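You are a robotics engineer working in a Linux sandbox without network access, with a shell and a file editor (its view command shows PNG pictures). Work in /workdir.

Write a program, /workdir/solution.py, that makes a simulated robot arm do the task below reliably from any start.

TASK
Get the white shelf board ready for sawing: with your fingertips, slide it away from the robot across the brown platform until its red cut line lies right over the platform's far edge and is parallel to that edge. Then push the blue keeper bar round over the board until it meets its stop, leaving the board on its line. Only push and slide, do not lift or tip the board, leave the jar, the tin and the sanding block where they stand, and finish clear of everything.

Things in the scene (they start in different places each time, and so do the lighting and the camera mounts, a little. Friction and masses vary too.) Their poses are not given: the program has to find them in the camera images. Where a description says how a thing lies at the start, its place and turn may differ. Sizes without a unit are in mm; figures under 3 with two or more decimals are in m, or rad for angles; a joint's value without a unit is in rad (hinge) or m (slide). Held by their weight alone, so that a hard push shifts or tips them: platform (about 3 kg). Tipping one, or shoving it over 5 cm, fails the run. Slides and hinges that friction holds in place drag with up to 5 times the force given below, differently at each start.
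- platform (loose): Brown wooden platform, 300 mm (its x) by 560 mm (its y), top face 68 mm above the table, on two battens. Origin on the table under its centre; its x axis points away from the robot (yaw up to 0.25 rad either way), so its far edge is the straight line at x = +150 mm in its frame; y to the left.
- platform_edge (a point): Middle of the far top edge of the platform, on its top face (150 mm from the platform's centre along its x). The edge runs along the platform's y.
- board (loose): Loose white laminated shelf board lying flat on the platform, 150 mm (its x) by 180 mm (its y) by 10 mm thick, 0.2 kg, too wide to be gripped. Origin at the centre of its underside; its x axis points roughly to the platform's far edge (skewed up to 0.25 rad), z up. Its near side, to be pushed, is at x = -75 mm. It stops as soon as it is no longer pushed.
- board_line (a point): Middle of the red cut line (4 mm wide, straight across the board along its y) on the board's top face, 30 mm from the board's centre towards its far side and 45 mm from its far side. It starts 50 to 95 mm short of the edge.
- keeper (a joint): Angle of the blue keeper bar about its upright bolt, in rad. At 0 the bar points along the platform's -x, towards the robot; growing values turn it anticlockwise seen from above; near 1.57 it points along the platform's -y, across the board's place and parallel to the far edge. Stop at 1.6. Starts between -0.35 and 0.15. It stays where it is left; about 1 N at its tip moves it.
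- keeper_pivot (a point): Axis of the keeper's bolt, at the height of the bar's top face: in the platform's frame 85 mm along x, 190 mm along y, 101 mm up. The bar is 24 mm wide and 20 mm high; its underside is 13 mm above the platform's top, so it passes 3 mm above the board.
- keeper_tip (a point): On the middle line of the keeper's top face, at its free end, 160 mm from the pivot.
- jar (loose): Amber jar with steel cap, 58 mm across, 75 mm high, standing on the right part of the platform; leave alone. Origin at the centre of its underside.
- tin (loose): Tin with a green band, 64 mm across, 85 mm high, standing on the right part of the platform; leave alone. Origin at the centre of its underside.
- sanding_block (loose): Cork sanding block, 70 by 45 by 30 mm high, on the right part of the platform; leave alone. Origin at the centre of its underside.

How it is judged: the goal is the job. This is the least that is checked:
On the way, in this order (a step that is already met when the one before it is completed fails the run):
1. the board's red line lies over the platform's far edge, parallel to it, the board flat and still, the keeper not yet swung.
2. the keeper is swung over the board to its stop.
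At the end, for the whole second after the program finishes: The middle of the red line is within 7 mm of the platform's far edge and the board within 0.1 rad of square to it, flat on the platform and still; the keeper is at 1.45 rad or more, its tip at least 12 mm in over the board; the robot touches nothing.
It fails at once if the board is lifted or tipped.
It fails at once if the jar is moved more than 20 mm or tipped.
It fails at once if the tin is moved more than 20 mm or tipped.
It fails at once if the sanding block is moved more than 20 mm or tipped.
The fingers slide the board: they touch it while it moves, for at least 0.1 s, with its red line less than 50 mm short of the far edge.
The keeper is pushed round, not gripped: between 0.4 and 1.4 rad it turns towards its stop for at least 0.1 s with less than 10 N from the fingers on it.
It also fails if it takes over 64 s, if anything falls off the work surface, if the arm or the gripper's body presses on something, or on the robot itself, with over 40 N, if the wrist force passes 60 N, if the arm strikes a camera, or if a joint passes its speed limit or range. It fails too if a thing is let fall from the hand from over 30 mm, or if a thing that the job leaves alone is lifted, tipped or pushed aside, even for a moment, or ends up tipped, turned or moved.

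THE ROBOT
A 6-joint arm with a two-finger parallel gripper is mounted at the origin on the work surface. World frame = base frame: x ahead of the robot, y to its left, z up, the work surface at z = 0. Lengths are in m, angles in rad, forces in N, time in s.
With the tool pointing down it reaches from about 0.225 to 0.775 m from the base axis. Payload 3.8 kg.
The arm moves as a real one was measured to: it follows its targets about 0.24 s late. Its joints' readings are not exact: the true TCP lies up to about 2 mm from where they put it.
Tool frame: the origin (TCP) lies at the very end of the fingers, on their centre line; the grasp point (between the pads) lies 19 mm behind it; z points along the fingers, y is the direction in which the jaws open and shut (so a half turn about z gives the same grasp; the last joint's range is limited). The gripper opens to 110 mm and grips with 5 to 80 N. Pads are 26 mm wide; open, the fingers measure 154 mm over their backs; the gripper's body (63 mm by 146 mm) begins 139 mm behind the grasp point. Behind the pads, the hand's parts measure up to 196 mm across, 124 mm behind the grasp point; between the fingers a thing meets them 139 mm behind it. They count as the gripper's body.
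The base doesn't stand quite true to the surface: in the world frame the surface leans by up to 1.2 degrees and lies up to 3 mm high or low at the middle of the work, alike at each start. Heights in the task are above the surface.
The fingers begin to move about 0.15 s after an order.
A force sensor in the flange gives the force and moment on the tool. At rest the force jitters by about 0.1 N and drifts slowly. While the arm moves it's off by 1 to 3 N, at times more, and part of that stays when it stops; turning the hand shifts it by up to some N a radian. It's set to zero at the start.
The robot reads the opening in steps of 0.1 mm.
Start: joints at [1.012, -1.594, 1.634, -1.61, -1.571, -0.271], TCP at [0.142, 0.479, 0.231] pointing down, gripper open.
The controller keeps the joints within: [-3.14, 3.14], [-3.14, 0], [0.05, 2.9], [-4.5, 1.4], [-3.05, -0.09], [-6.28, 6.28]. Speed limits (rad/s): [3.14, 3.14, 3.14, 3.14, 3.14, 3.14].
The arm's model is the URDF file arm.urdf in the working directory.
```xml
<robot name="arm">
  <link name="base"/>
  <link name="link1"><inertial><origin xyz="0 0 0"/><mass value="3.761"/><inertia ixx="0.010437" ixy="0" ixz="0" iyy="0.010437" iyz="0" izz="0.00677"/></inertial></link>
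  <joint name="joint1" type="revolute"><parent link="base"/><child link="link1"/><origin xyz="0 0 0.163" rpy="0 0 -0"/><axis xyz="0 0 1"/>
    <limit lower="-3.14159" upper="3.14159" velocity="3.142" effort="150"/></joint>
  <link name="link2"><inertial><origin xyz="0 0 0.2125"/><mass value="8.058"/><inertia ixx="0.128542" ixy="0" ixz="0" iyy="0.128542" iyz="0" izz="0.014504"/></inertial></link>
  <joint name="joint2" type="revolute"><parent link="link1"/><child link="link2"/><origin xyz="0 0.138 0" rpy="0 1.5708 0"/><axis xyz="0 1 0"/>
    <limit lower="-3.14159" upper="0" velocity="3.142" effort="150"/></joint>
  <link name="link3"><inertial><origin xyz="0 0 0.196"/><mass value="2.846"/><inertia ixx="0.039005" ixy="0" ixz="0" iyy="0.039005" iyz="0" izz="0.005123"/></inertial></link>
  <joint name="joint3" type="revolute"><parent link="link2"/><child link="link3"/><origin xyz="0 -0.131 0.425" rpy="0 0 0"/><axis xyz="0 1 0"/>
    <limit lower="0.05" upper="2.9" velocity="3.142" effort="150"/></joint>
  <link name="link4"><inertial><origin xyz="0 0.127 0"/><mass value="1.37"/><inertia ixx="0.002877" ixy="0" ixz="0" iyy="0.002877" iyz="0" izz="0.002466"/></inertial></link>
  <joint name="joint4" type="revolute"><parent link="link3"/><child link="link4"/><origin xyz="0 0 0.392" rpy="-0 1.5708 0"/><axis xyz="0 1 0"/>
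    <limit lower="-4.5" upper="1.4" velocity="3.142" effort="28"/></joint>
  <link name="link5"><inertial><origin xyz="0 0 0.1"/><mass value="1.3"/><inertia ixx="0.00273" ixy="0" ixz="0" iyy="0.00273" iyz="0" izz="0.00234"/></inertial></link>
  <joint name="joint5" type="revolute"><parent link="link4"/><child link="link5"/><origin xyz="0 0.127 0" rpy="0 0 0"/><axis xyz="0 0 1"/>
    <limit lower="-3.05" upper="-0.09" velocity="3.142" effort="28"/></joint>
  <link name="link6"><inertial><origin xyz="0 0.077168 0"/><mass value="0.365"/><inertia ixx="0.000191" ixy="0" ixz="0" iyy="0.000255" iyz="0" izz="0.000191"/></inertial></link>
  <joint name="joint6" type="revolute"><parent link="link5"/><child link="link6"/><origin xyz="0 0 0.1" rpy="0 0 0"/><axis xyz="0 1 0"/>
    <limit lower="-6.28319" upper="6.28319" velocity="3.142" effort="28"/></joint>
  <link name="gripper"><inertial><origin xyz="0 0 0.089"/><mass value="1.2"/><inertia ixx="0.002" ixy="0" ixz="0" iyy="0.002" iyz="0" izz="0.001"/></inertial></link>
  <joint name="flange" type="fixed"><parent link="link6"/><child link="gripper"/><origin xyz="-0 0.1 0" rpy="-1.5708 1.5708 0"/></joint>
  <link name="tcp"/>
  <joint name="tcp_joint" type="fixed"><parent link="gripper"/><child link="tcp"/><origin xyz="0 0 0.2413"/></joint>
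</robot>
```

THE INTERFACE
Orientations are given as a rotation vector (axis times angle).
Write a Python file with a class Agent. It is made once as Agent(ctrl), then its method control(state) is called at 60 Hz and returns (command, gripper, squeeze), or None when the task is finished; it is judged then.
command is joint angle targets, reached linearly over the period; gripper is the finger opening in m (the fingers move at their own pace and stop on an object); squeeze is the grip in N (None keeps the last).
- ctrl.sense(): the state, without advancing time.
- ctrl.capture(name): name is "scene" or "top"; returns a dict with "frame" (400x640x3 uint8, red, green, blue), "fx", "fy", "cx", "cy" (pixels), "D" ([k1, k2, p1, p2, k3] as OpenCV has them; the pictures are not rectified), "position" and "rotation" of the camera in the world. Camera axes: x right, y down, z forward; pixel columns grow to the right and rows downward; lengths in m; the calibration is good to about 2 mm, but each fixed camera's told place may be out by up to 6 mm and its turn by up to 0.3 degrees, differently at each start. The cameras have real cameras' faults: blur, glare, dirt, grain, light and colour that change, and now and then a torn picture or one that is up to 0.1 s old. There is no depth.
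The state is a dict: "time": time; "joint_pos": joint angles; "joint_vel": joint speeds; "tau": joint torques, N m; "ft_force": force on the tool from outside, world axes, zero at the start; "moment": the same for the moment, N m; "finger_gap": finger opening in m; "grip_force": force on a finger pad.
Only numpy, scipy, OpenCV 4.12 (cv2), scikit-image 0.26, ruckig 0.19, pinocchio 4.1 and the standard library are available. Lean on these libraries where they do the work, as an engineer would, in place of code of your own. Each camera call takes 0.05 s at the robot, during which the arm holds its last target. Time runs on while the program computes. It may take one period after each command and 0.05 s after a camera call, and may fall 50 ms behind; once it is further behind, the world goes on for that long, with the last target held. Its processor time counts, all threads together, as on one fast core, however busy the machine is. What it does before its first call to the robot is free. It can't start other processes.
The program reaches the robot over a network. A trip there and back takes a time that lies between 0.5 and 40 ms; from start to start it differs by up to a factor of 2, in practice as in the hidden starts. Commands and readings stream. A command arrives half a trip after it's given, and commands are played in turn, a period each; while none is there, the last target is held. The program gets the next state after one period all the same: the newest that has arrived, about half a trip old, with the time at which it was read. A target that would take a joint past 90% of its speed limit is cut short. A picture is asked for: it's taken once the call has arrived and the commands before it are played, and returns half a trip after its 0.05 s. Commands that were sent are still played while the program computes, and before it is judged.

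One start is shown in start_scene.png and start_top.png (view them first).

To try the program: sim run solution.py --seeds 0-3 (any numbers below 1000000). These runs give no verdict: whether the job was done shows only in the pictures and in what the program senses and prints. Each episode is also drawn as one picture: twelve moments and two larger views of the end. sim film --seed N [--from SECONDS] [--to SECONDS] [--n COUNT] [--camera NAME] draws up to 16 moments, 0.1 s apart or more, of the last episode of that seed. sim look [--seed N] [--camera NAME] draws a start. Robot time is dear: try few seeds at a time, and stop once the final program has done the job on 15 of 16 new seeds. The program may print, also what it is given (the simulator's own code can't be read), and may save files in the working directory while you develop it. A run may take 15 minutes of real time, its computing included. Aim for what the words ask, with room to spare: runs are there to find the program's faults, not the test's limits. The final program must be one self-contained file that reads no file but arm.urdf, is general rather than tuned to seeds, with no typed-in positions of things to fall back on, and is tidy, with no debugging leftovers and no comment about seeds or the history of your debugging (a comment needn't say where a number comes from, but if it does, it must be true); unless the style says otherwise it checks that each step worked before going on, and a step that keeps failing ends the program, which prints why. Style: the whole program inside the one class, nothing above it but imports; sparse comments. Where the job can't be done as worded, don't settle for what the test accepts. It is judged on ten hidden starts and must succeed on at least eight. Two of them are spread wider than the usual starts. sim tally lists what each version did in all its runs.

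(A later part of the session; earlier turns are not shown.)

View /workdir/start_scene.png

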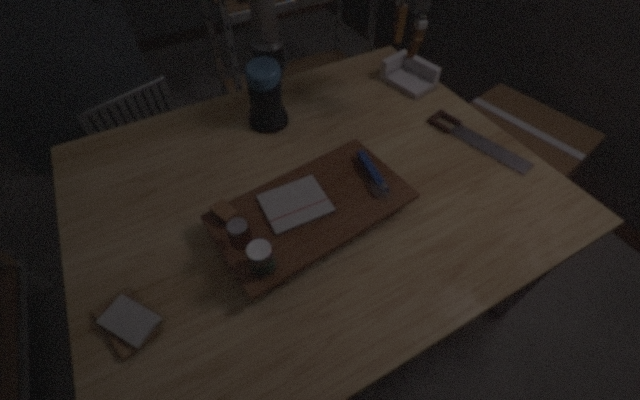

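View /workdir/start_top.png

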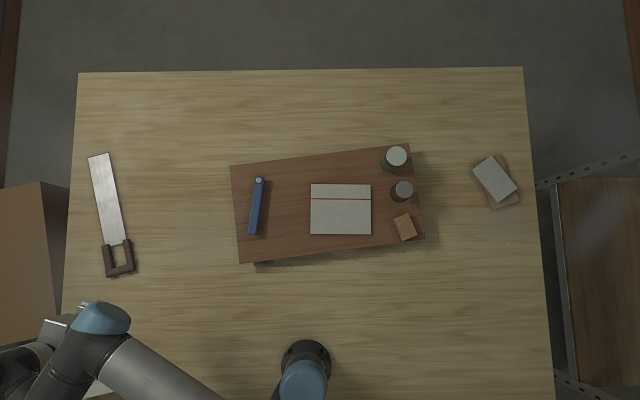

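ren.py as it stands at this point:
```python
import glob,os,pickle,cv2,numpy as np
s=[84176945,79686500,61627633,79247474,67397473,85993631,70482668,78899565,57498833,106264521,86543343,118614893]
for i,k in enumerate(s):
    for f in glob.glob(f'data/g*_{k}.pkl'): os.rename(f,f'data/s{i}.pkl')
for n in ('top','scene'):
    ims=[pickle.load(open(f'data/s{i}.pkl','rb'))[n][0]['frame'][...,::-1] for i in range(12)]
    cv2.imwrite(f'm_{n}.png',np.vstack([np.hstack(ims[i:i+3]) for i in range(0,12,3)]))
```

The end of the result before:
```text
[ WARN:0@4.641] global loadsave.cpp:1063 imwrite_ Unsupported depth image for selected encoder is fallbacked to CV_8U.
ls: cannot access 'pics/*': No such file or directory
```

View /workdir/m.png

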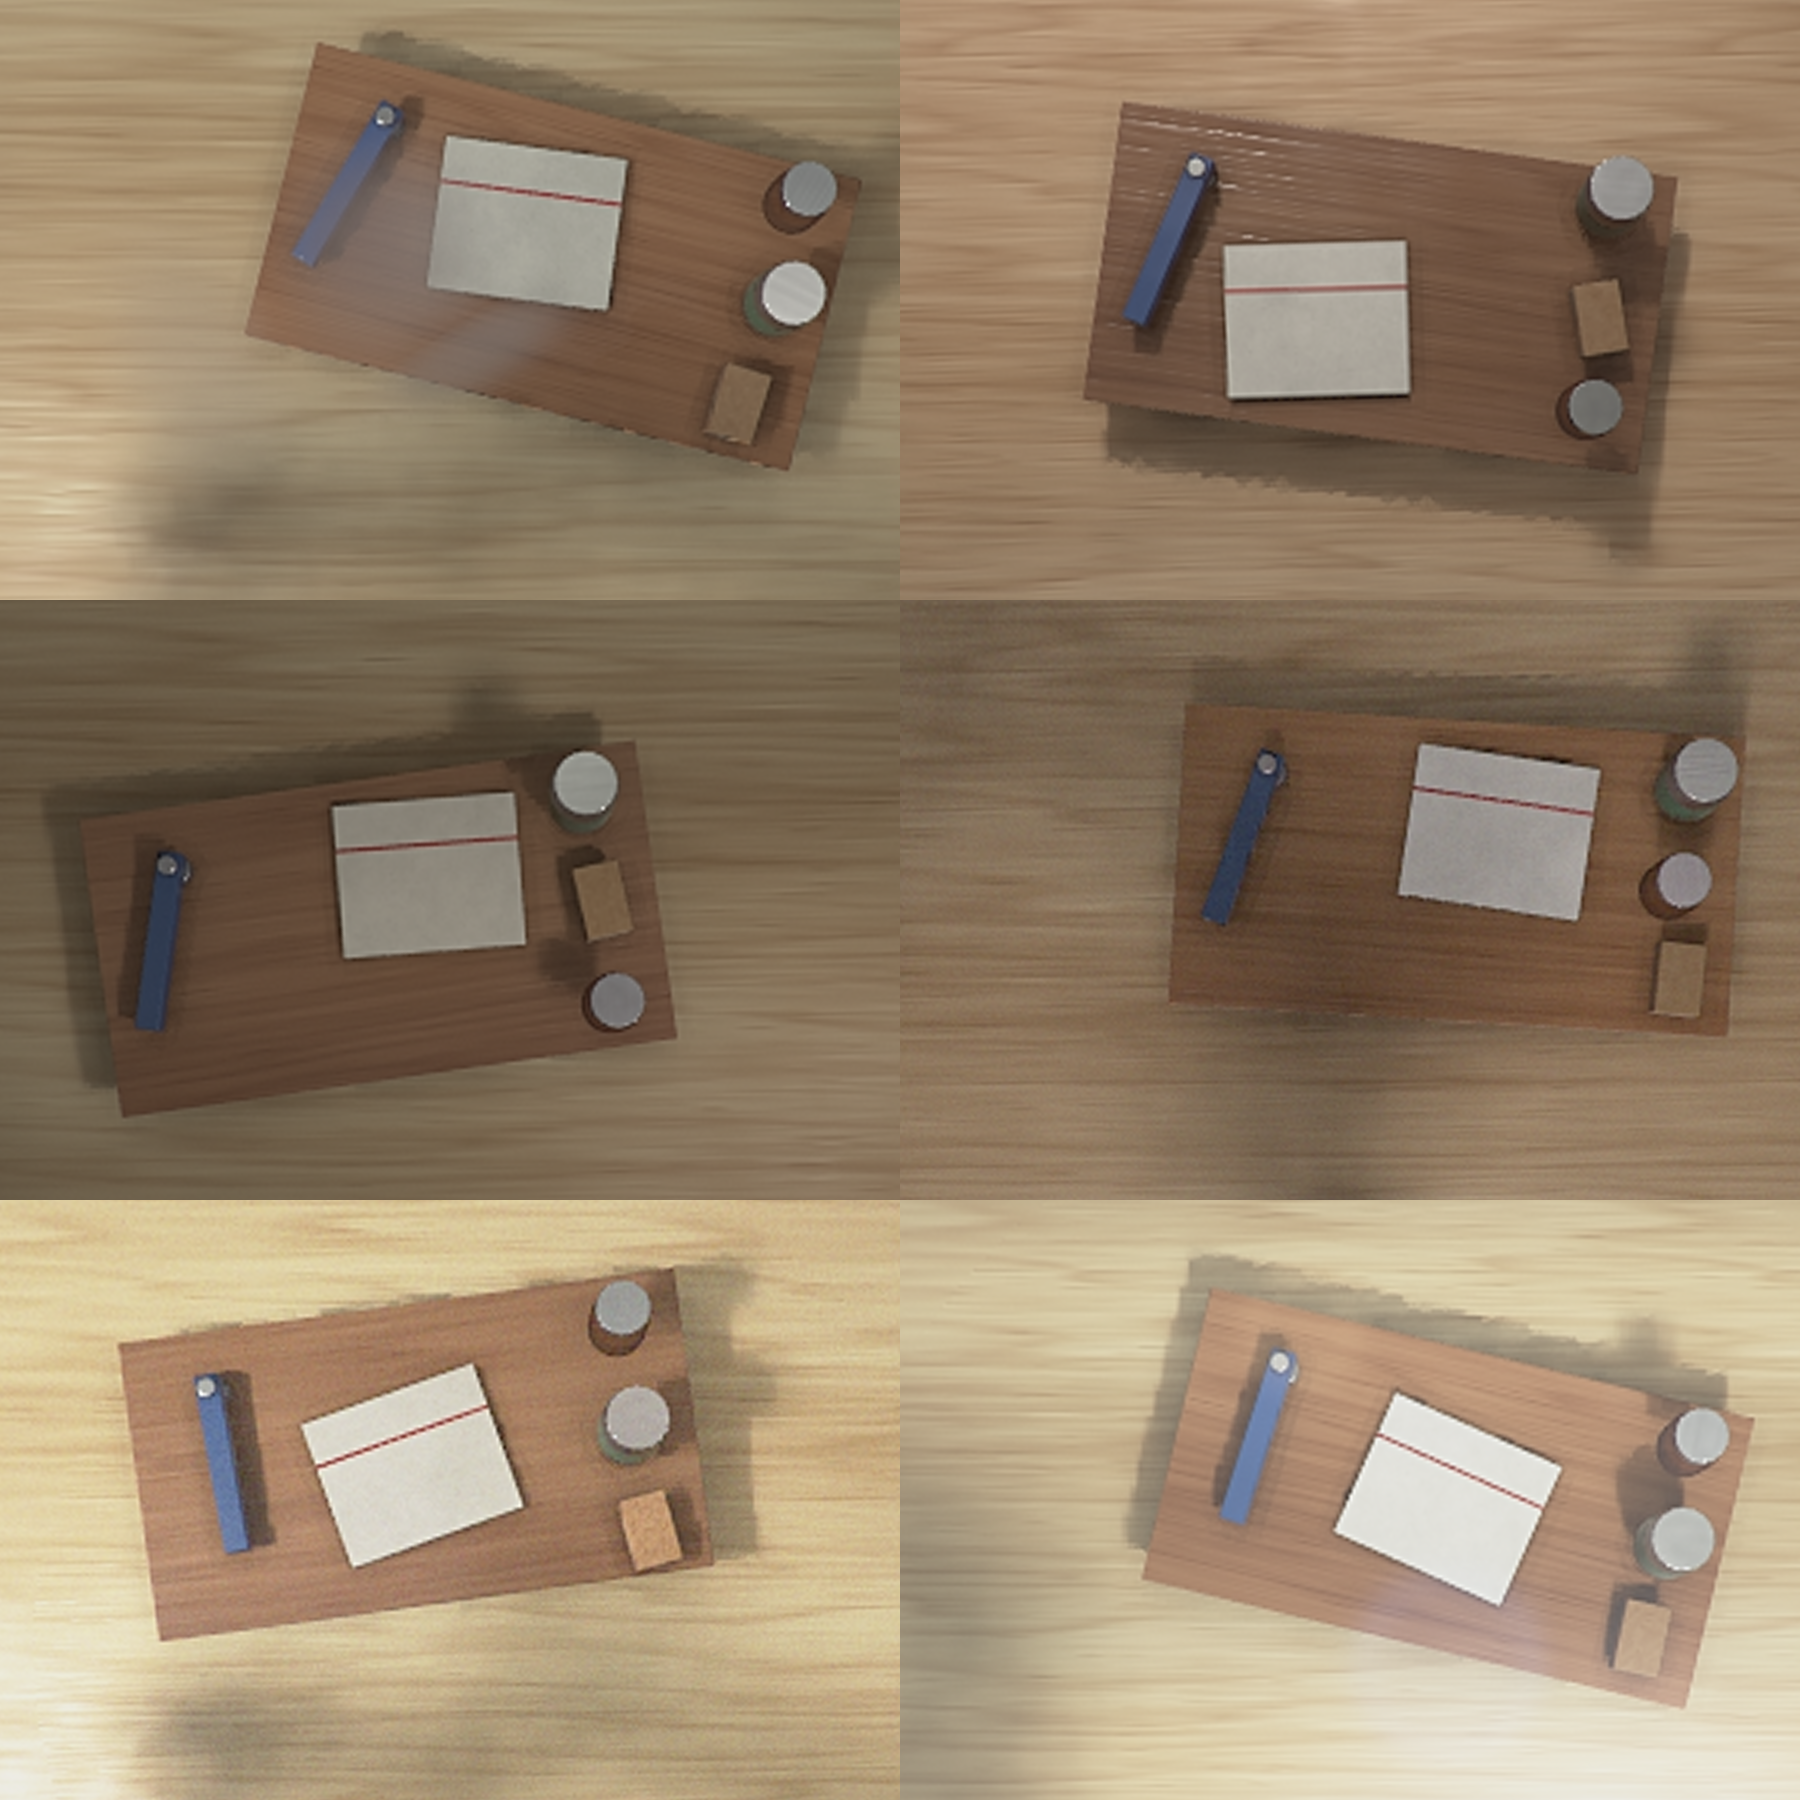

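```bash
cd /workdir; time sim look --seed 20 --camera top; ls -R pics; python3 -c "
import cv2,glob
for f in glob.glob('pics/*.png'): print(f,cv2.imread(f).shape)"; sim film --help; sim tally
```

```text
picture: /workdir/pics/look_1.png
pics:
look_1.png
pics/look_1.png (400, 640, 3)
usage: sim film [-h] [--seed SEED] [--from START] [--to STOP] [--n N]
                [--camera CAMERA]

options:
  -h, --help       show this help message and exit
  --seed SEED
  --from START
  --to STOP
  --n N
  --camera CAMERA
version 1, grab.py: 12 runs, on seeds 0-11; peak wrist force 0 N, highest fall 0 mm, largest shift of a thing to be left alone 0 mm
The program as it stands hasn't run.

real	0m4.162s
user	0m0.056s
sys	0m0.020s
```

```bash
cd /workdir; mkdir -p looks; for s in $(seq 20 67); do f=$(sim look --seed $s --camera top | awk '{print $2}'); mv $f looks/l$s.png; done; python3 -c "
import cv2,numpy as np
ims=[cv2.imread(f'looks/l{s}.png')[80:320,170:490] for s in range(20,68)]
cv2.imwrite('m.png',np.vstack([np.hstack(ims[i:i+6]) for i in range(0,48,6)]))"
```

View /workdir/m.png

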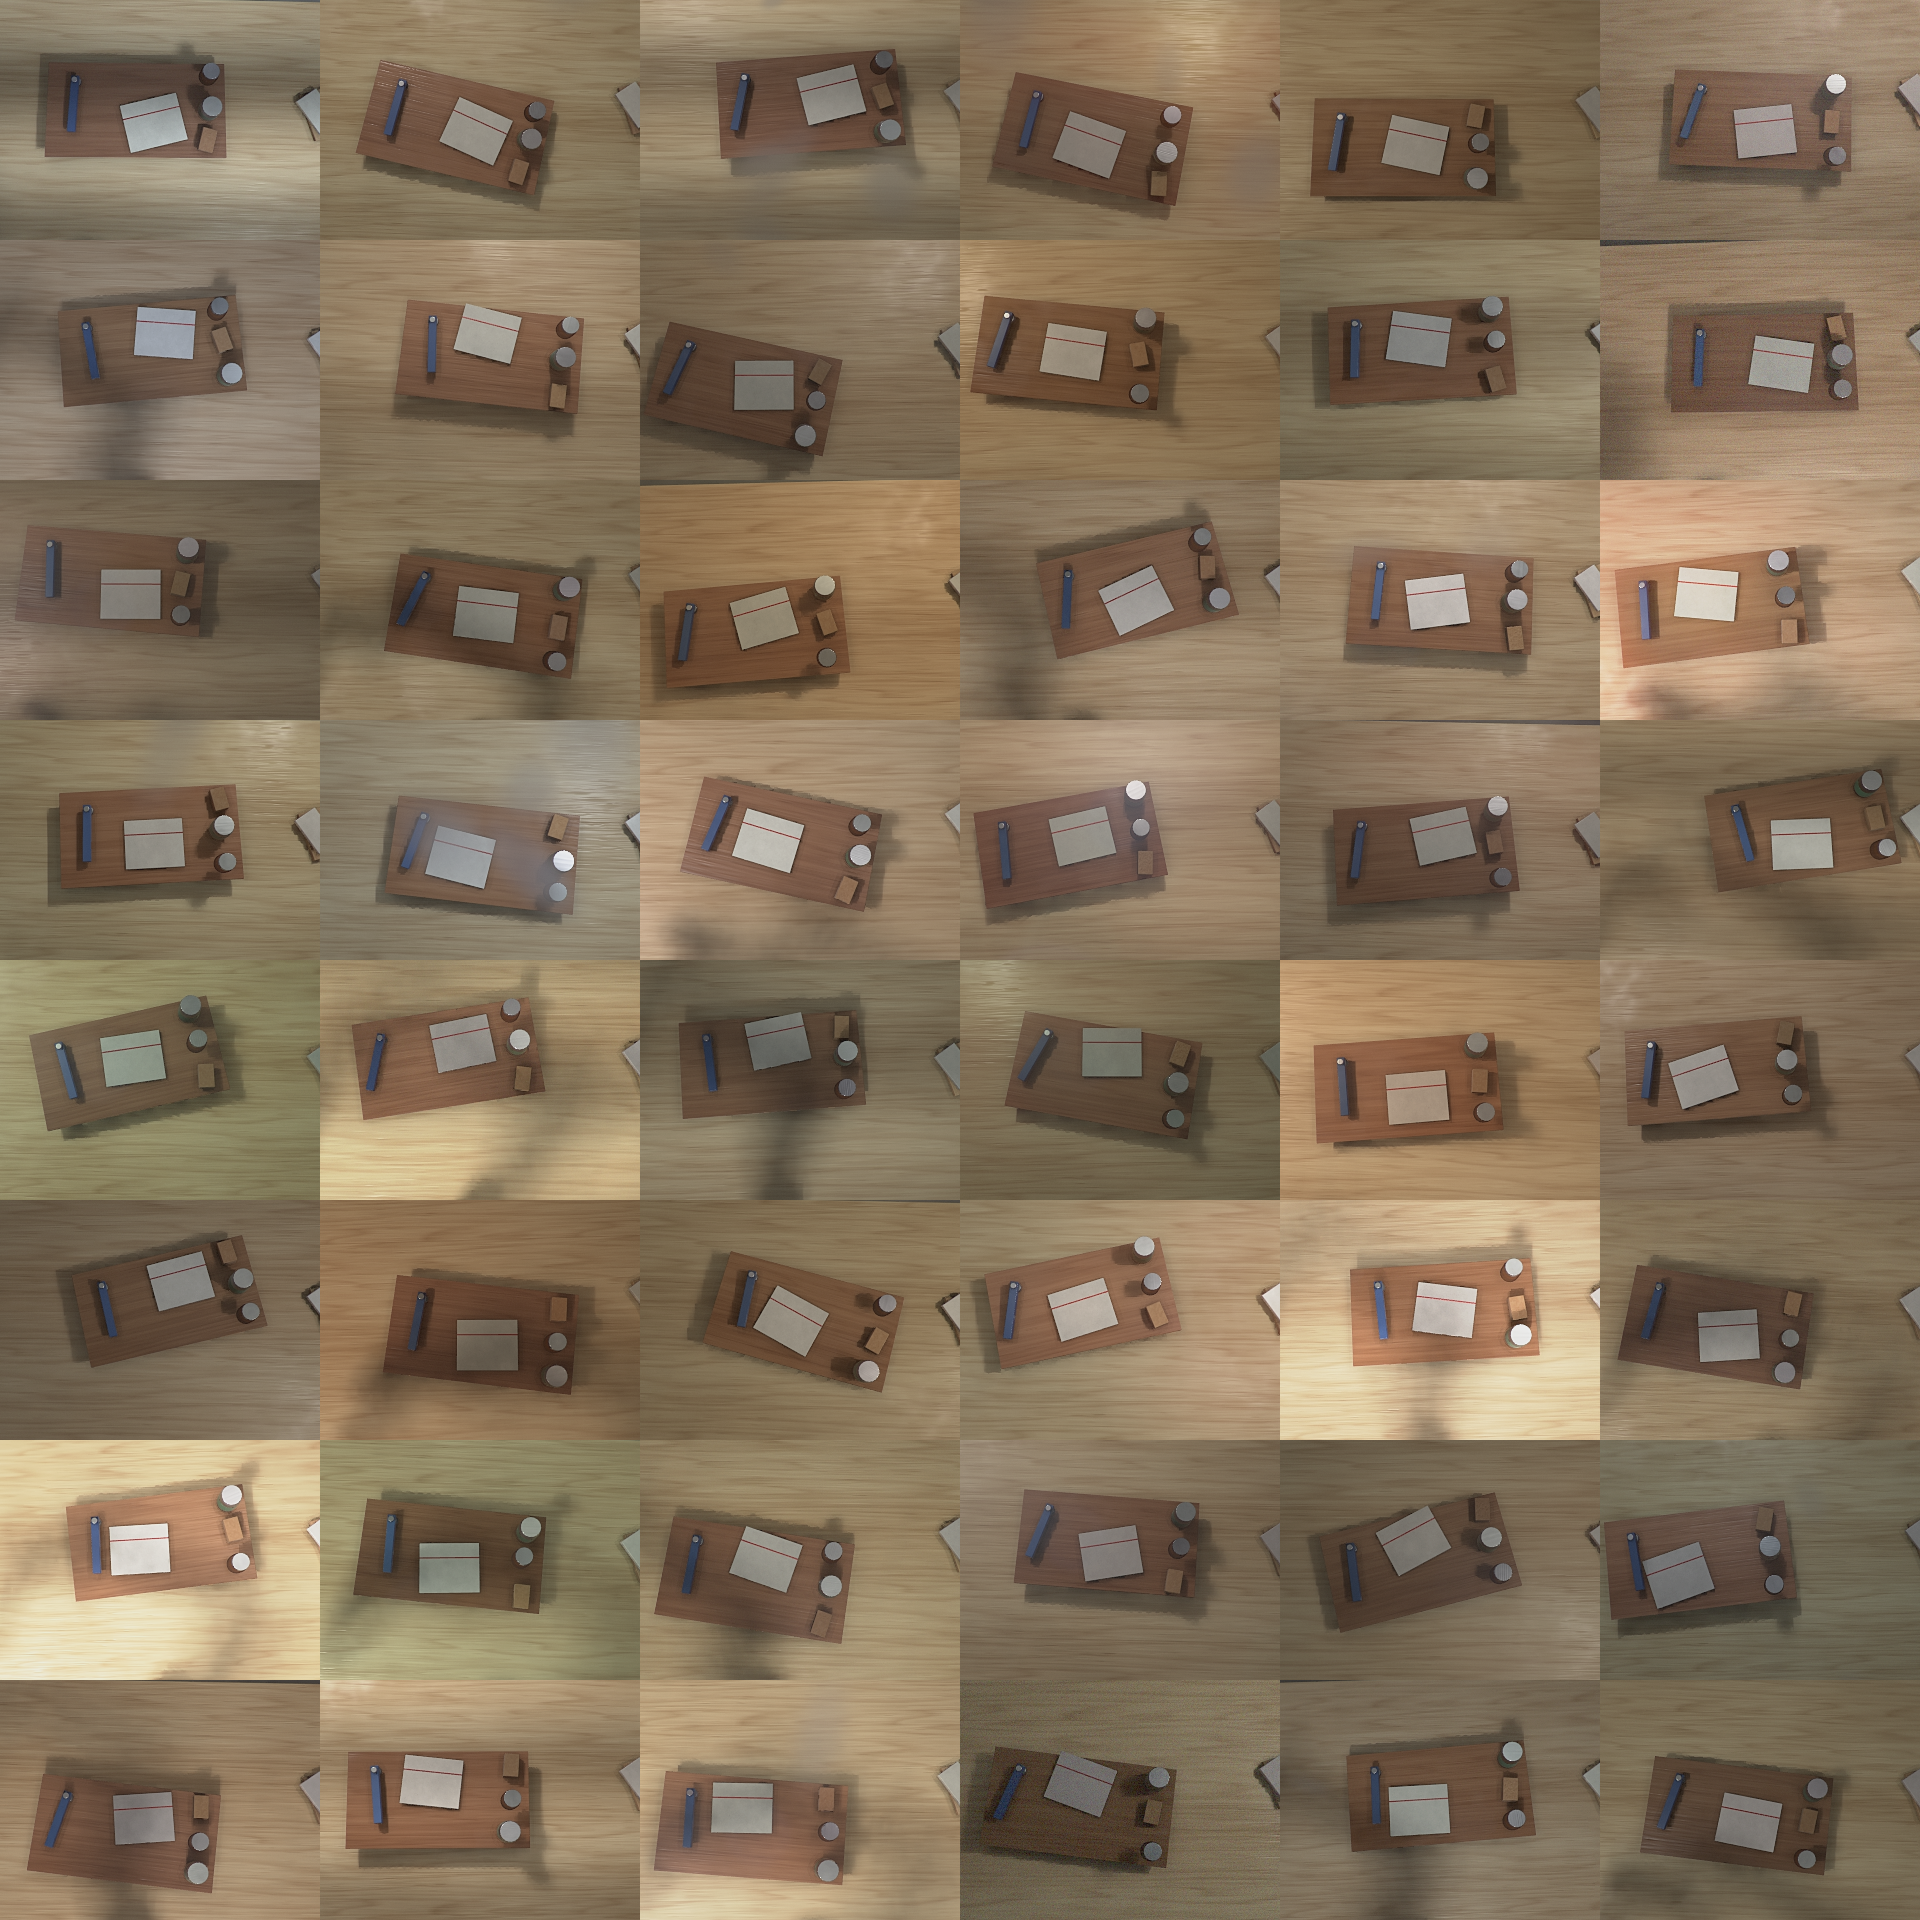

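```bash
cd /workdir; cat > solution.py <<'E'
import cv2
import numpy as np
import pinocchio as pin
from scipy.optimize import least_squares
from scipy.spatial.transform import Rotation


class Agent:
    """Slides the board onto its cut line with two fingertips, then swings the keeper over it.

    Planar poses are (x, y, yaw). Heights are measured from the platform's top face.
    """

    class Failure(Exception):
        pass

    DT = 1 / 60
    TIME_LIMIT = 64.0

    PLATFORM_HALF = np.array([0.150, 0.280])
    PLATFORM_TOP = 0.068
    BOARD_HALF = np.array([0.075, 0.090])
    BOARD_TOP = 0.010
    LINE_X = 0.030
    GOAL_X = PLATFORM_HALF[0] - LINE_X
    PIVOT = np.array([0.085, 0.190])
    KEEPER_LENGTH = 0.160
    KEEPER_HALF = 0.012
    KEEPER_TOP = 0.033
    KEEPER_STOP = 1.6
    PAD_HALF = 0.013
    FINGER_THICKNESS = 0.022

    def __init__(self, ctrl):
        cv2.setNumThreads(1)
        self.ctrl = ctrl
        self.plane = np.array([0.0, 0.0, self.PLATFORM_TOP])
        self.platform = None

    # Geometry

    @staticmethod
    def rot(angle):
        c, s = np.cos(angle), np.sin(angle)
        return np.array([[c, -s], [s, c]])

    def place(self, pose, points):
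        return pose[:2] + np.asarray(points) @ self.rot(pose[2]).T

    def relative(self, pose, points):
        return (np.asarray(points) - pose[:2]) @ self.rot(pose[2])

    def lift(self, xy, height):
        return np.concatenate([xy, (xy @ self.plane[:2] + self.plane[2] + height)[..., None]], -1)

    def keeper_point(self, angle, radius, ahead=0.0):
        """Platform coordinates of a point along the bar and ahead of it in its closing sense."""
        x = -radius * np.cos(angle) + ahead * np.sin(angle)
        y = -radius * np.sin(angle) - ahead * np.cos(angle)
        return self.PIVOT + np.stack([x, y], -1)

    # Vision

    def photograph(self):
        shots = [self.ctrl.capture("top") for _ in range(5)]
        cam = shots[-1]
        self.K = np.array([[cam["fx"], 0, cam["cx"]], [0, cam["fy"], cam["cy"]], [0, 0, 1]])
        self.cam_position = np.asarray(cam["position"])
        self.cam_rotation = Rotation.from_rotvec(cam["rotation"]).as_matrix()
        # Dropping each pixel's extremes removes a torn frame.
        stack = np.stack([shot["frame"] for shot in shots])
        mean = (stack.sum(0, dtype=np.float32) - stack.max(0) - stack.min(0)) / (len(shots) - 2)
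        self.image = cv2.undistort(mean, self.K, np.asarray(cam["D"]))

    def colours(self, xy, height):
        rays = (self.lift(xy, height) - self.cam_position) @ self.cam_rotation @ self.K.T
        pixels = (rays[..., :2] / rays[..., 2:]).astype(np.float32).reshape(len(xy), -1, 2)
        values = cv2.remap(self.image, pixels, None, cv2.INTER_CUBIC, borderMode=cv2.BORDER_REPLICATE)
        return np.maximum(values, 0).reshape(*xy.shape[:-1], 3) + 2

    def search_rectangle(self, frame, span, half, height, weights, yaws):
        """Coarse pose of the rectangle across whose outline a weighted log colour drops most."""
        cell, band = 0.004, 0.012
        grid = np.stack(np.meshgrid(*[np.arange(-s, s, cell) for s in span], indexing="ij"), -1)
        feature = (np.log(self.colours(self.place(frame, grid), height)) @ weights).astype(np.float32)
        best_score, best = -np.inf, None
        for yaw in yaws:
            size = (np.abs(self.rot(yaw)) @ (half + band) / cell).astype(int)
            patch = np.stack(np.meshgrid(*[np.arange(-n, n + 1) * cell for n in size], indexing="ij"), -1)
            distance = (np.abs(patch @ self.rot(yaw)) - half).max(-1)
            inner, outer = (distance <= 0) & (distance > -band), (distance > 0) & (distance < band)
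            template = (inner / inner.sum() - outer / outer.sum()).astype(np.float32)
            _, score, _, (col, row) = cv2.minMaxLoc(cv2.matchTemplate(feature, template, cv2.TM_CCORR))
            if score > best_score:
                centre = self.place(frame, grid[row + size[0], col + size[1]])
                best_score, best = score, np.append(centre, frame[2] + yaw)
        return best

    @staticmethod
    def outline(half):
        """Stations round a rectangle, and their outward normals."""
        points, normals = [], []
        for normal in np.array([[1.0, 0], [-1, 0], [0, 1], [0, -1]]):
            tangent = np.abs(normal[::-1])
            length = tangent @ half - 0.012
            for s in np.linspace(-length, length, int(length / 0.007)):
                points.append(normal * half + s * tangent)
                normals.append(normal)
        return np.array(points), np.array(normals)

    def fit(self, pose, points, normals, height, response):
        """Fits pose and scale to the peaks of response(colour profiles) along the normals."""
        step, scale = 0.0005, 1.0
        tangents = normals[:, ::-1]
        along = np.linspace(-0.007, 0.007, 7)
        for reach in (0.016, 0.012, 0.012):
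            across = np.arange(-reach, reach + step / 2, step)
            local = (scale * points[:, None, None] + across[:, None, None] * normals[:, None, None]
                     + along[:, None] * tangents[:, None, None])
            signal = response(self.colours(self.place(pose, local), height).mean(2))
            signal = cv2.GaussianBlur(signal, (0, 0), sigmaX=2.5, sigmaY=0.01)
            offsets = across[signal.argmax(1)]
            found = self.place(pose, scale * points + offsets[:, None] * normals)

            def residuals(p):
                return ((self.relative(p, found) - p[3] * points) * normals).sum(1)

            result = least_squares(residuals, np.append(pose, scale), loss="cauchy", f_scale=0.001)
            pose, scale = result.x[:3], result.x[3]
        return pose, scale, np.abs(result.fun) < 0.0025

    def find_platform(self):
        guess = self.platform
        if guess is None:
            guess = self.search_rectangle(np.array([0.5, 0.0, 0.0]), (0.44, 0.60), self.PLATFORM_HALF, 0.0,
                                          np.array([1.0, -1.0, 0.0]), np.linspace(-0.48, 0.48, 33))

        def redness_drop(rgb):
            # Red in excess of the table's own hue is nil on the table, shadowed or not.
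            table = rgb[:, -8:].mean(1, keepdims=True)
            return -np.gradient(rgb[..., 0] - rgb[..., 1] * table[..., 0] / table[..., 1], axis=1)

        points, normals = self.outline(self.PLATFORM_HALF)
        pose, scale, good = self.fit(guess, points, normals, 0.0, redness_drop)
        self.dbg = [scale, good.mean(), good[normals[:, 0] > 0].mean()]
        if abs(scale - 1) > 0.04 or good.mean() < 0.45 or good[normals[:, 0] > 0].mean() < 0.25:
            raise self.Failure("the platform's outline is not visible")
        return pose, scale

    def find_board(self, platform):
        guess = self.search_rectangle(platform, (0.28, 0.26), self.BOARD_HALF, self.BOARD_TOP,
                                      np.array([-0.6, 0.4, 0.6]), np.linspace(-0.6, 0.6, 25))
        points, normals = self.outline(self.BOARD_HALF)
        line = points[normals[:, 0] > 0] * [0, 1] + [self.LINE_X, 0]
        points = np.vstack([points, line, line])
        normals = np.vstack([normals, np.tile([1.0, 0.0], (2 * len(line), 1))])
        on_line = np.arange(len(points)) >= len(points) - 2 * len(line)

        def edge_or_line(rgb):
            return np.where(on_line[:, None], -rgb[..., 1], -np.gradient(rgb[..., 2], axis=1))

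        pose, scale, good = self.fit(guess, points, normals, self.BOARD_TOP, edge_or_line)
        self.dbg += [scale, good.mean(), good[on_line].mean()]
        if abs(scale - 1) > 0.05 or good.mean() < 0.55 or good[on_line].mean() < 0.5:
            raise self.Failure("the board and its red line are not visible")
        return pose, scale

    def find_keeper(self, platform, scale):
        angles = np.arange(-0.7, 1.8, 0.005)
        radii = np.linspace(0.04, 0.15, 23)
        ahead = np.array([-0.019, -0.015, -0.009, -0.004, 0.004, 0.009, 0.015, 0.019])
        local = self.keeper_point(angles[:, None, None], radii[:, None], ahead)
        rgb = self.colours(self.place(platform, scale * local), self.KEEPER_TOP)
        blueness = np.log(rgb[..., 2] / rgb[..., 0]).mean(1)
        contrast = blueness[:, 2:6].mean(1) - blueness[:, [0, 1, 6, 7]].mean(1)
        self.dbg += [contrast.max()]
        if contrast.max() < 0.08:
            raise self.Failure("the keeper is not visible")
        return angles[contrast > 0.85 * contrast.max()].mean()

    def interpret(self):
        """Updates the platform's world pose, and the board's and the keeper's poses on it."""
        platform, scale = self.find_platform()
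        board, board_scale = self.find_board(platform)
        self.keeper = self.find_keeper(platform, scale)
        line = self.relative(platform, self.place(board, [board_scale * self.LINE_X, 0])) / scale
        skew = board[2] - platform[2]
        self.board = np.append(line - self.rot(skew) @ [self.LINE_X, 0], skew)
        self.platform = platform
E
cat > tv.py <<'E'
import pickle,cv2,numpy as np,time,sys
from solution import Agent
np.set_printoptions(precision=3,suppress=True,linewidth=200)
class C:
    def __init__(s,caps): s.c=caps;s.i=0
    def capture(s,n): s.i+=1; return s.c[s.i%len(s.c)]
D=[pickle.load(open(f'data/s{i}.pkl','rb'))['top'] for i in range(12)]
nom=dict(D[0][0]); nom['position']=np.mean([d[0]['position'] for d in D],0); nom['rotation']=np.mean([d[0]['rotation'] for d in D],0)
sets=list(enumerate(D))+[(s,[dict(nom,frame=cv2.imread(f'looks/l{s}.png')[...,::-1].copy())]) for s in range(20,68)]
ims=[]
for s,caps in sets:
    a=Agent(C(caps)); t=time.process_time(); a.photograph()
    try: a.interpret()
    except Agent.Failure as e: print(s,e,a.dbg); continue
    print(s,a.platform,a.board,round(a.keeper,3),np.array(getattr(a,'dbg',[])),round(time.process_time()-t,2))
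    g=np.stack(np.meshgrid(np.arange(.18,-.18,-.002),np.arange(.31,-.31,-.002),indexing='ij'),-1)
    im=np.clip(a.colours(a.place(a.platform,g),0),0,255).astype('u1')[...,::-1].copy()
    px=lambda p:np.round(np.stack([(.31-p[...,1])/.002,(.18-p[...,0])/.002],-1)).astype('i4')
    sq=np.array([[1,1],[1,-1],[-1,-1],[-1,1]])
    for p in list(sq*a.PLATFORM_HALF)+list(a.place(a.board,sq*a.BOARD_HALF))+[a.PIVOT,a.keeper_point(a.keeper,.16)]: cv2.circle(im,tuple(map(int,px(p))),2,(0,255,0),-1)
    cv2.putText(im,str(s),(2,12),0,.45,(255,255,255)); ims.append(im)
while len(ims)%6: ims.append(0*ims[0])
cv2.imwrite('m.png',np.vstack([np.hstack(ims[i:i+6]) for i in range(0,len(ims),6)]))
E
python3 tv.py
```

View /workdir/m.png

```text
0 [ 0.543 -0.103 -0.247] [0.025 0.033 0.116] -0.285 [1.004 0.982 0.947 1.005 1.    1.    0.451] 0.81
1 [0.558 0.058 0.224] [-0.044  0.044 -0.046] -0.09 [0.999 0.982 0.947 1.002 1.    1.    0.862] 0.75
2 [ 0.454  0.034 -0.206] [ 0.013  0.011 -0.222] -0.077 [1.004 0.974 0.921 1.006 1.    1.    0.789] 0.76
3 [ 0.529 -0.007  0.041] [ 0.006  0.024 -0.171] 0.148 [1.004 0.991 1.    1.004 1.    1.    0.838] 0.74
4 [ 0.527 -0.032 -0.213] [ 0.05  -0.042 -0.164] 0.0 [0.997 0.991 0.974 0.999 1.    1.    0.927] 0.75
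5 [ 0.508 -0.054 -0.112] [ 0.029 -0.006 -0.228] -0.2 [0.998 1.    1.    1.002 1.    1.    0.805] 0.73
6 [ 0.531 -0.106 -0.06 ] [ 0.039 -0.039 -0.084] -0.275 [1.001 0.974 0.921 1.004 1.    1.    0.977] 0.76
7 [ 0.512 -0.03  -0.135] [-0.04   0.058  0.16 ] -0.255 [1.    0.93  0.895 1.006 1.    1.    0.86 ] 0.76
8 [0.471 0.072 0.142] [ 0.044 -0.058 -0.065] -0.252 [1.003 0.974 0.921 1.007 1.    1.    0.839] 0.71
9 [0.546 0.034 0.136] [-0.012  0.005  0.21 ] 0.055 [1.002 1.    1.    1.004 1.    1.    0.791] 0.63
10 [ 0.533 -0.125 -0.178] [ 0.03  -0.007  0.171] 0.09 [0.999 0.991 0.974 1.001 1.    1.    0.999] 0.61
11 [ 0.502 -0.098 -0.236] [-0.002  0.    -0.185] -0.06 [0.998 1.    1.    1.003 1.    1.    0.688] 0.71
20 [ 0.536 -0.005 -0.003] [-0.042 -0.056  0.246] -0.01 [0.985 0.974 0.921 0.985 1.    1.    0.88 ] 0.74
21 [ 0.484 -0.004 -0.228] [-0.001 -0.066 -0.196] 0.015 [0.994 0.982 0.947 0.992 1.    1.    0.822] 0.74
22 [ 0.557 -0.109  0.079] [ 0.019 -0.068  0.168] -0.245 [1.009 1.    1.    1.012 1.    1.    0.821] 0.73
23 [ 0.45   0.001 -0.2  ] [-0.025  0.006 -0.141] -0.02 [1.008 1.    1.    1.009 1.    1.    0.822] 0.61
24 [0.421 0.032 0.001] [ 0.005 -0.038 -0.205] -0.1 [0.991 0.895 1.    0.99  1.    1.    0.817] 0.73
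25 [ 0.505 -0.084 -0.034] [-0.037 -0.013  0.144] -0.265 [0.985 0.956 0.895 0.986 1.    1.    0.78 ] 0.71
26 [ 0.534 -0.052  0.096] [ 0.049 -0.048 -0.165] 0.113 [1.001 0.991 0.974 1.007 1.    1.    0.956] 0.74
27 [ 0.517 -0.112 -0.106] [ 0.067  0.016 -0.15 ] 0.118 [0.991 0.939 0.816 0.993 1.    1.    0.919] 0.68
28 [ 0.419  0.091 -0.218] [ 0.019 -0.061  0.226] -0.157 [0.987 1.    1.    0.988 1.    1.    0.74 ] 0.57
29 [ 0.528  0.079 -0.092] [ 0.001 -0.016 -0.06 ] -0.167 [1.019 0.965 0.921 1.018 1.    1.    0.627] 0.61
30 [ 0.534 -0.02   0.062] [ 0.033  0.003 -0.195] -0.042 [1.018 0.982 0.947 1.019 1.    1.    0.922] 0.62
31 [ 0.497 -0.092  0.018] [-0.008 -0.053 -0.161] -0.045 [1.006 0.93  0.842 1.011 1.    1.    0.97 ] 0.6
32 [ 0.566  0.071 -0.085] [-0.04  -0.064  0.084] 0.108 [1.014 0.974 0.921 1.015 1.    1.    0.422] 0.64
33 [ 0.458 -0.092 -0.141] [ 0.001 -0.006  0.022] -0.295 [1.018 0.974 0.921 1.018 1.    1.    0.985] 0.61
34 [0.407 0.057 0.093] [ 0.037 -0.031  0.199] -0.182 [0.982 0.939 0.895 0.983 1.    1.    0.796] 0.72
35 [ 0.539 -0.13   0.245] [-0.035  0.011  0.204] -0.262 [1.016 1.    1.    1.018 1.    1.    0.991] 0.7
36 [ 0.504 -0.082 -0.056] [-0.007  0.01   0.184] 0.005 [1.004 0.921 0.763 1.007 1.    1.    0.934] 0.72
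37 [0.483 0.071 0.134] [ 0.038  0.008 -0.217] -0.02 [1.017 1.    1.    1.018 1.    1.    0.763] 0.75
38 [ 0.517 -0.049  0.058] [-0.028 -0.012 -0.   ] -0.012 [0.989 1.    1.    0.989 1.    1.    1.018] 0.48
39 [ 0.461 -0.091 -0.11 ] [-0.018  0.067 -0.135] -0.217 [1.013 1.    1.    1.013 1.    1.    0.442] 0.48
40 [ 0.495 -0.024 -0.21 ] [-0.003  0.041 -0.08 ] -0.142 [1.017 0.947 0.974 1.021 1.    1.    0.86 ] 0.48
41 [0.491 0.076 0.189] [ 0.015 -0.044  0.051] -0.035 [0.994 0.974 0.921 0.993 1.    1.    0.707] 0.46
42 [ 0.473 -0.033  0.084] [ 0.037 -0.06   0.142] -0.155 [0.983 0.982 0.947 0.982 1.    1.    0.772] 0.47
43 [ 0.538 -0.207  0.162] [-0.046  0.008 -0.119] 0.138 [1.007 0.982 0.947 1.011 1.    1.    1.022] 0.48
44 [0.559 0.018 0.231] [ 0.007 -0.015 -0.081] 0.08 [1.022 0.982 0.947 1.023 1.    1.    0.572] 0.57
45 [0.573 0.022 0.161] [ 0.036 -0.053  0.048] -0.31 [1.009 0.974 0.921 1.011 1.    1.    0.992] 0.49
46 [0.555 0.01  0.08 ] [ 0.067 -0.026  0.137] 0.1 [1.002 0.956 0.868 1.003 1.    1.    0.944] 0.52
47 [ 0.523 -0.031 -0.178] [ 0.069 -0.012  0.181] -0.305 [1.01  0.956 0.868 1.01  1.    1.    0.494] 0.5
48 [0.481 0.022 0.076] [-0.034 -0.03   0.015] 0.04 [1.01  0.974 0.921 1.009 1.    1.    0.72 ] 0.51
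49 [0.534 0.056 0.086] [-0.019  0.04   0.248] -0.145 [0.997 0.93  0.895 0.998 1.    1.    0.744] 0.59
50 [ 0.566 -0.106  0.239] [ 0.048 -0.051  0.028] 0.0 [0.989 0.991 1.    0.993 1.    1.    1.001] 0.64
51 [ 0.462 -0.086 -0.112] [-0.033 -0.02   0.117] -0.052 [1.017 1.    1.    1.016 1.    1.    0.918] 0.52
52 [ 0.503 -0.092 -0.265] [-0.014  0.037 -0.242] 0.098 [1.004 1.    1.    1.005 1.    1.    0.942] 0.54
53 [0.559 0.039 0.217] [-0.026  0.002  0.097] -0.277 [1.007 0.956 0.921 1.006 1.    1.    0.763] 0.59
54 [ 0.53  -0.09   0.065] [ 0.004 -0.005 -0.184] 0.063 [1.012 0.974 0.921 1.015 1.    1.    1.116] 0.74
55 [ 0.484  0.054 -0.156] [-0.024 -0.042  0.224] -0.057 [1.    0.991 0.974 1.    1.    1.    0.791] 0.72
56 [ 0.56  -0.081  0.134] [-0.016  0.066 -0.071] -0.07 [1.    0.956 0.921 1.003 1.    1.    0.969] 0.76
57 [ 0.518  0.01  -0.1  ] [-0.04  -0.     0.112] 0.078 [1.01  1.    1.    1.016 1.    1.    0.909] 0.76
58 [ 0.445  0.056 -0.15 ] [ 0.063 -0.023 -0.181] 0.01 [1.02  0.974 0.921 1.024 1.    1.    0.874] 0.76
59 [ 0.558 -0.041 -0.079] [-0.034 -0.013  0.238] -0.272 [0.989 0.991 0.974 0.987 1.    1.    0.515] 0.5
60 [ 0.501 -0.017  0.258] [0.064 0.003 0.248] -0.085 [1.013 0.982 0.947 1.015 1.    1.    0.796] 0.46
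61 [0.505 0.108 0.126] [-0.042  0.065  0.225] 0.09 [1.014 1.    1.    1.012 1.    1.    0.871] 0.47
62 [ 0.404  0.026 -0.117] [ 0.049 -0.051  0.186] -0.17 [0.993 1.    1.    0.994 1.    1.    0.981] 0.45
63 [0.505 0.05  0.01 ] [ 0.053  0.018 -0.11 ] 0.12 [1.004 0.982 1.    1.009 1.    1.    0.944] 0.48
64 [ 0.419  0.066 -0.075] [0.055 0.034 0.063] 0.075 [1.014 1.    1.    1.018 1.    1.    0.602] 0.55
65 [ 0.484  0.047 -0.123] [ 0.067  0.003 -0.23 ] -0.227 [1.021 0.737 0.763 1.024 1.    1.    0.955] 0.59
66 [ 0.519 -0.078  0.094] [-0.041  0.066 -0.031] -0.025 [0.998 0.991 0.974 1.002 1.    1.    1.007] 0.73
67 [ 0.458 -0.011 -0.12 ] [-0.02  -0.037 -0.072] -0.175 [0.999 0.991 0.974 0.998 1.    1.    0.793] 0.71
```

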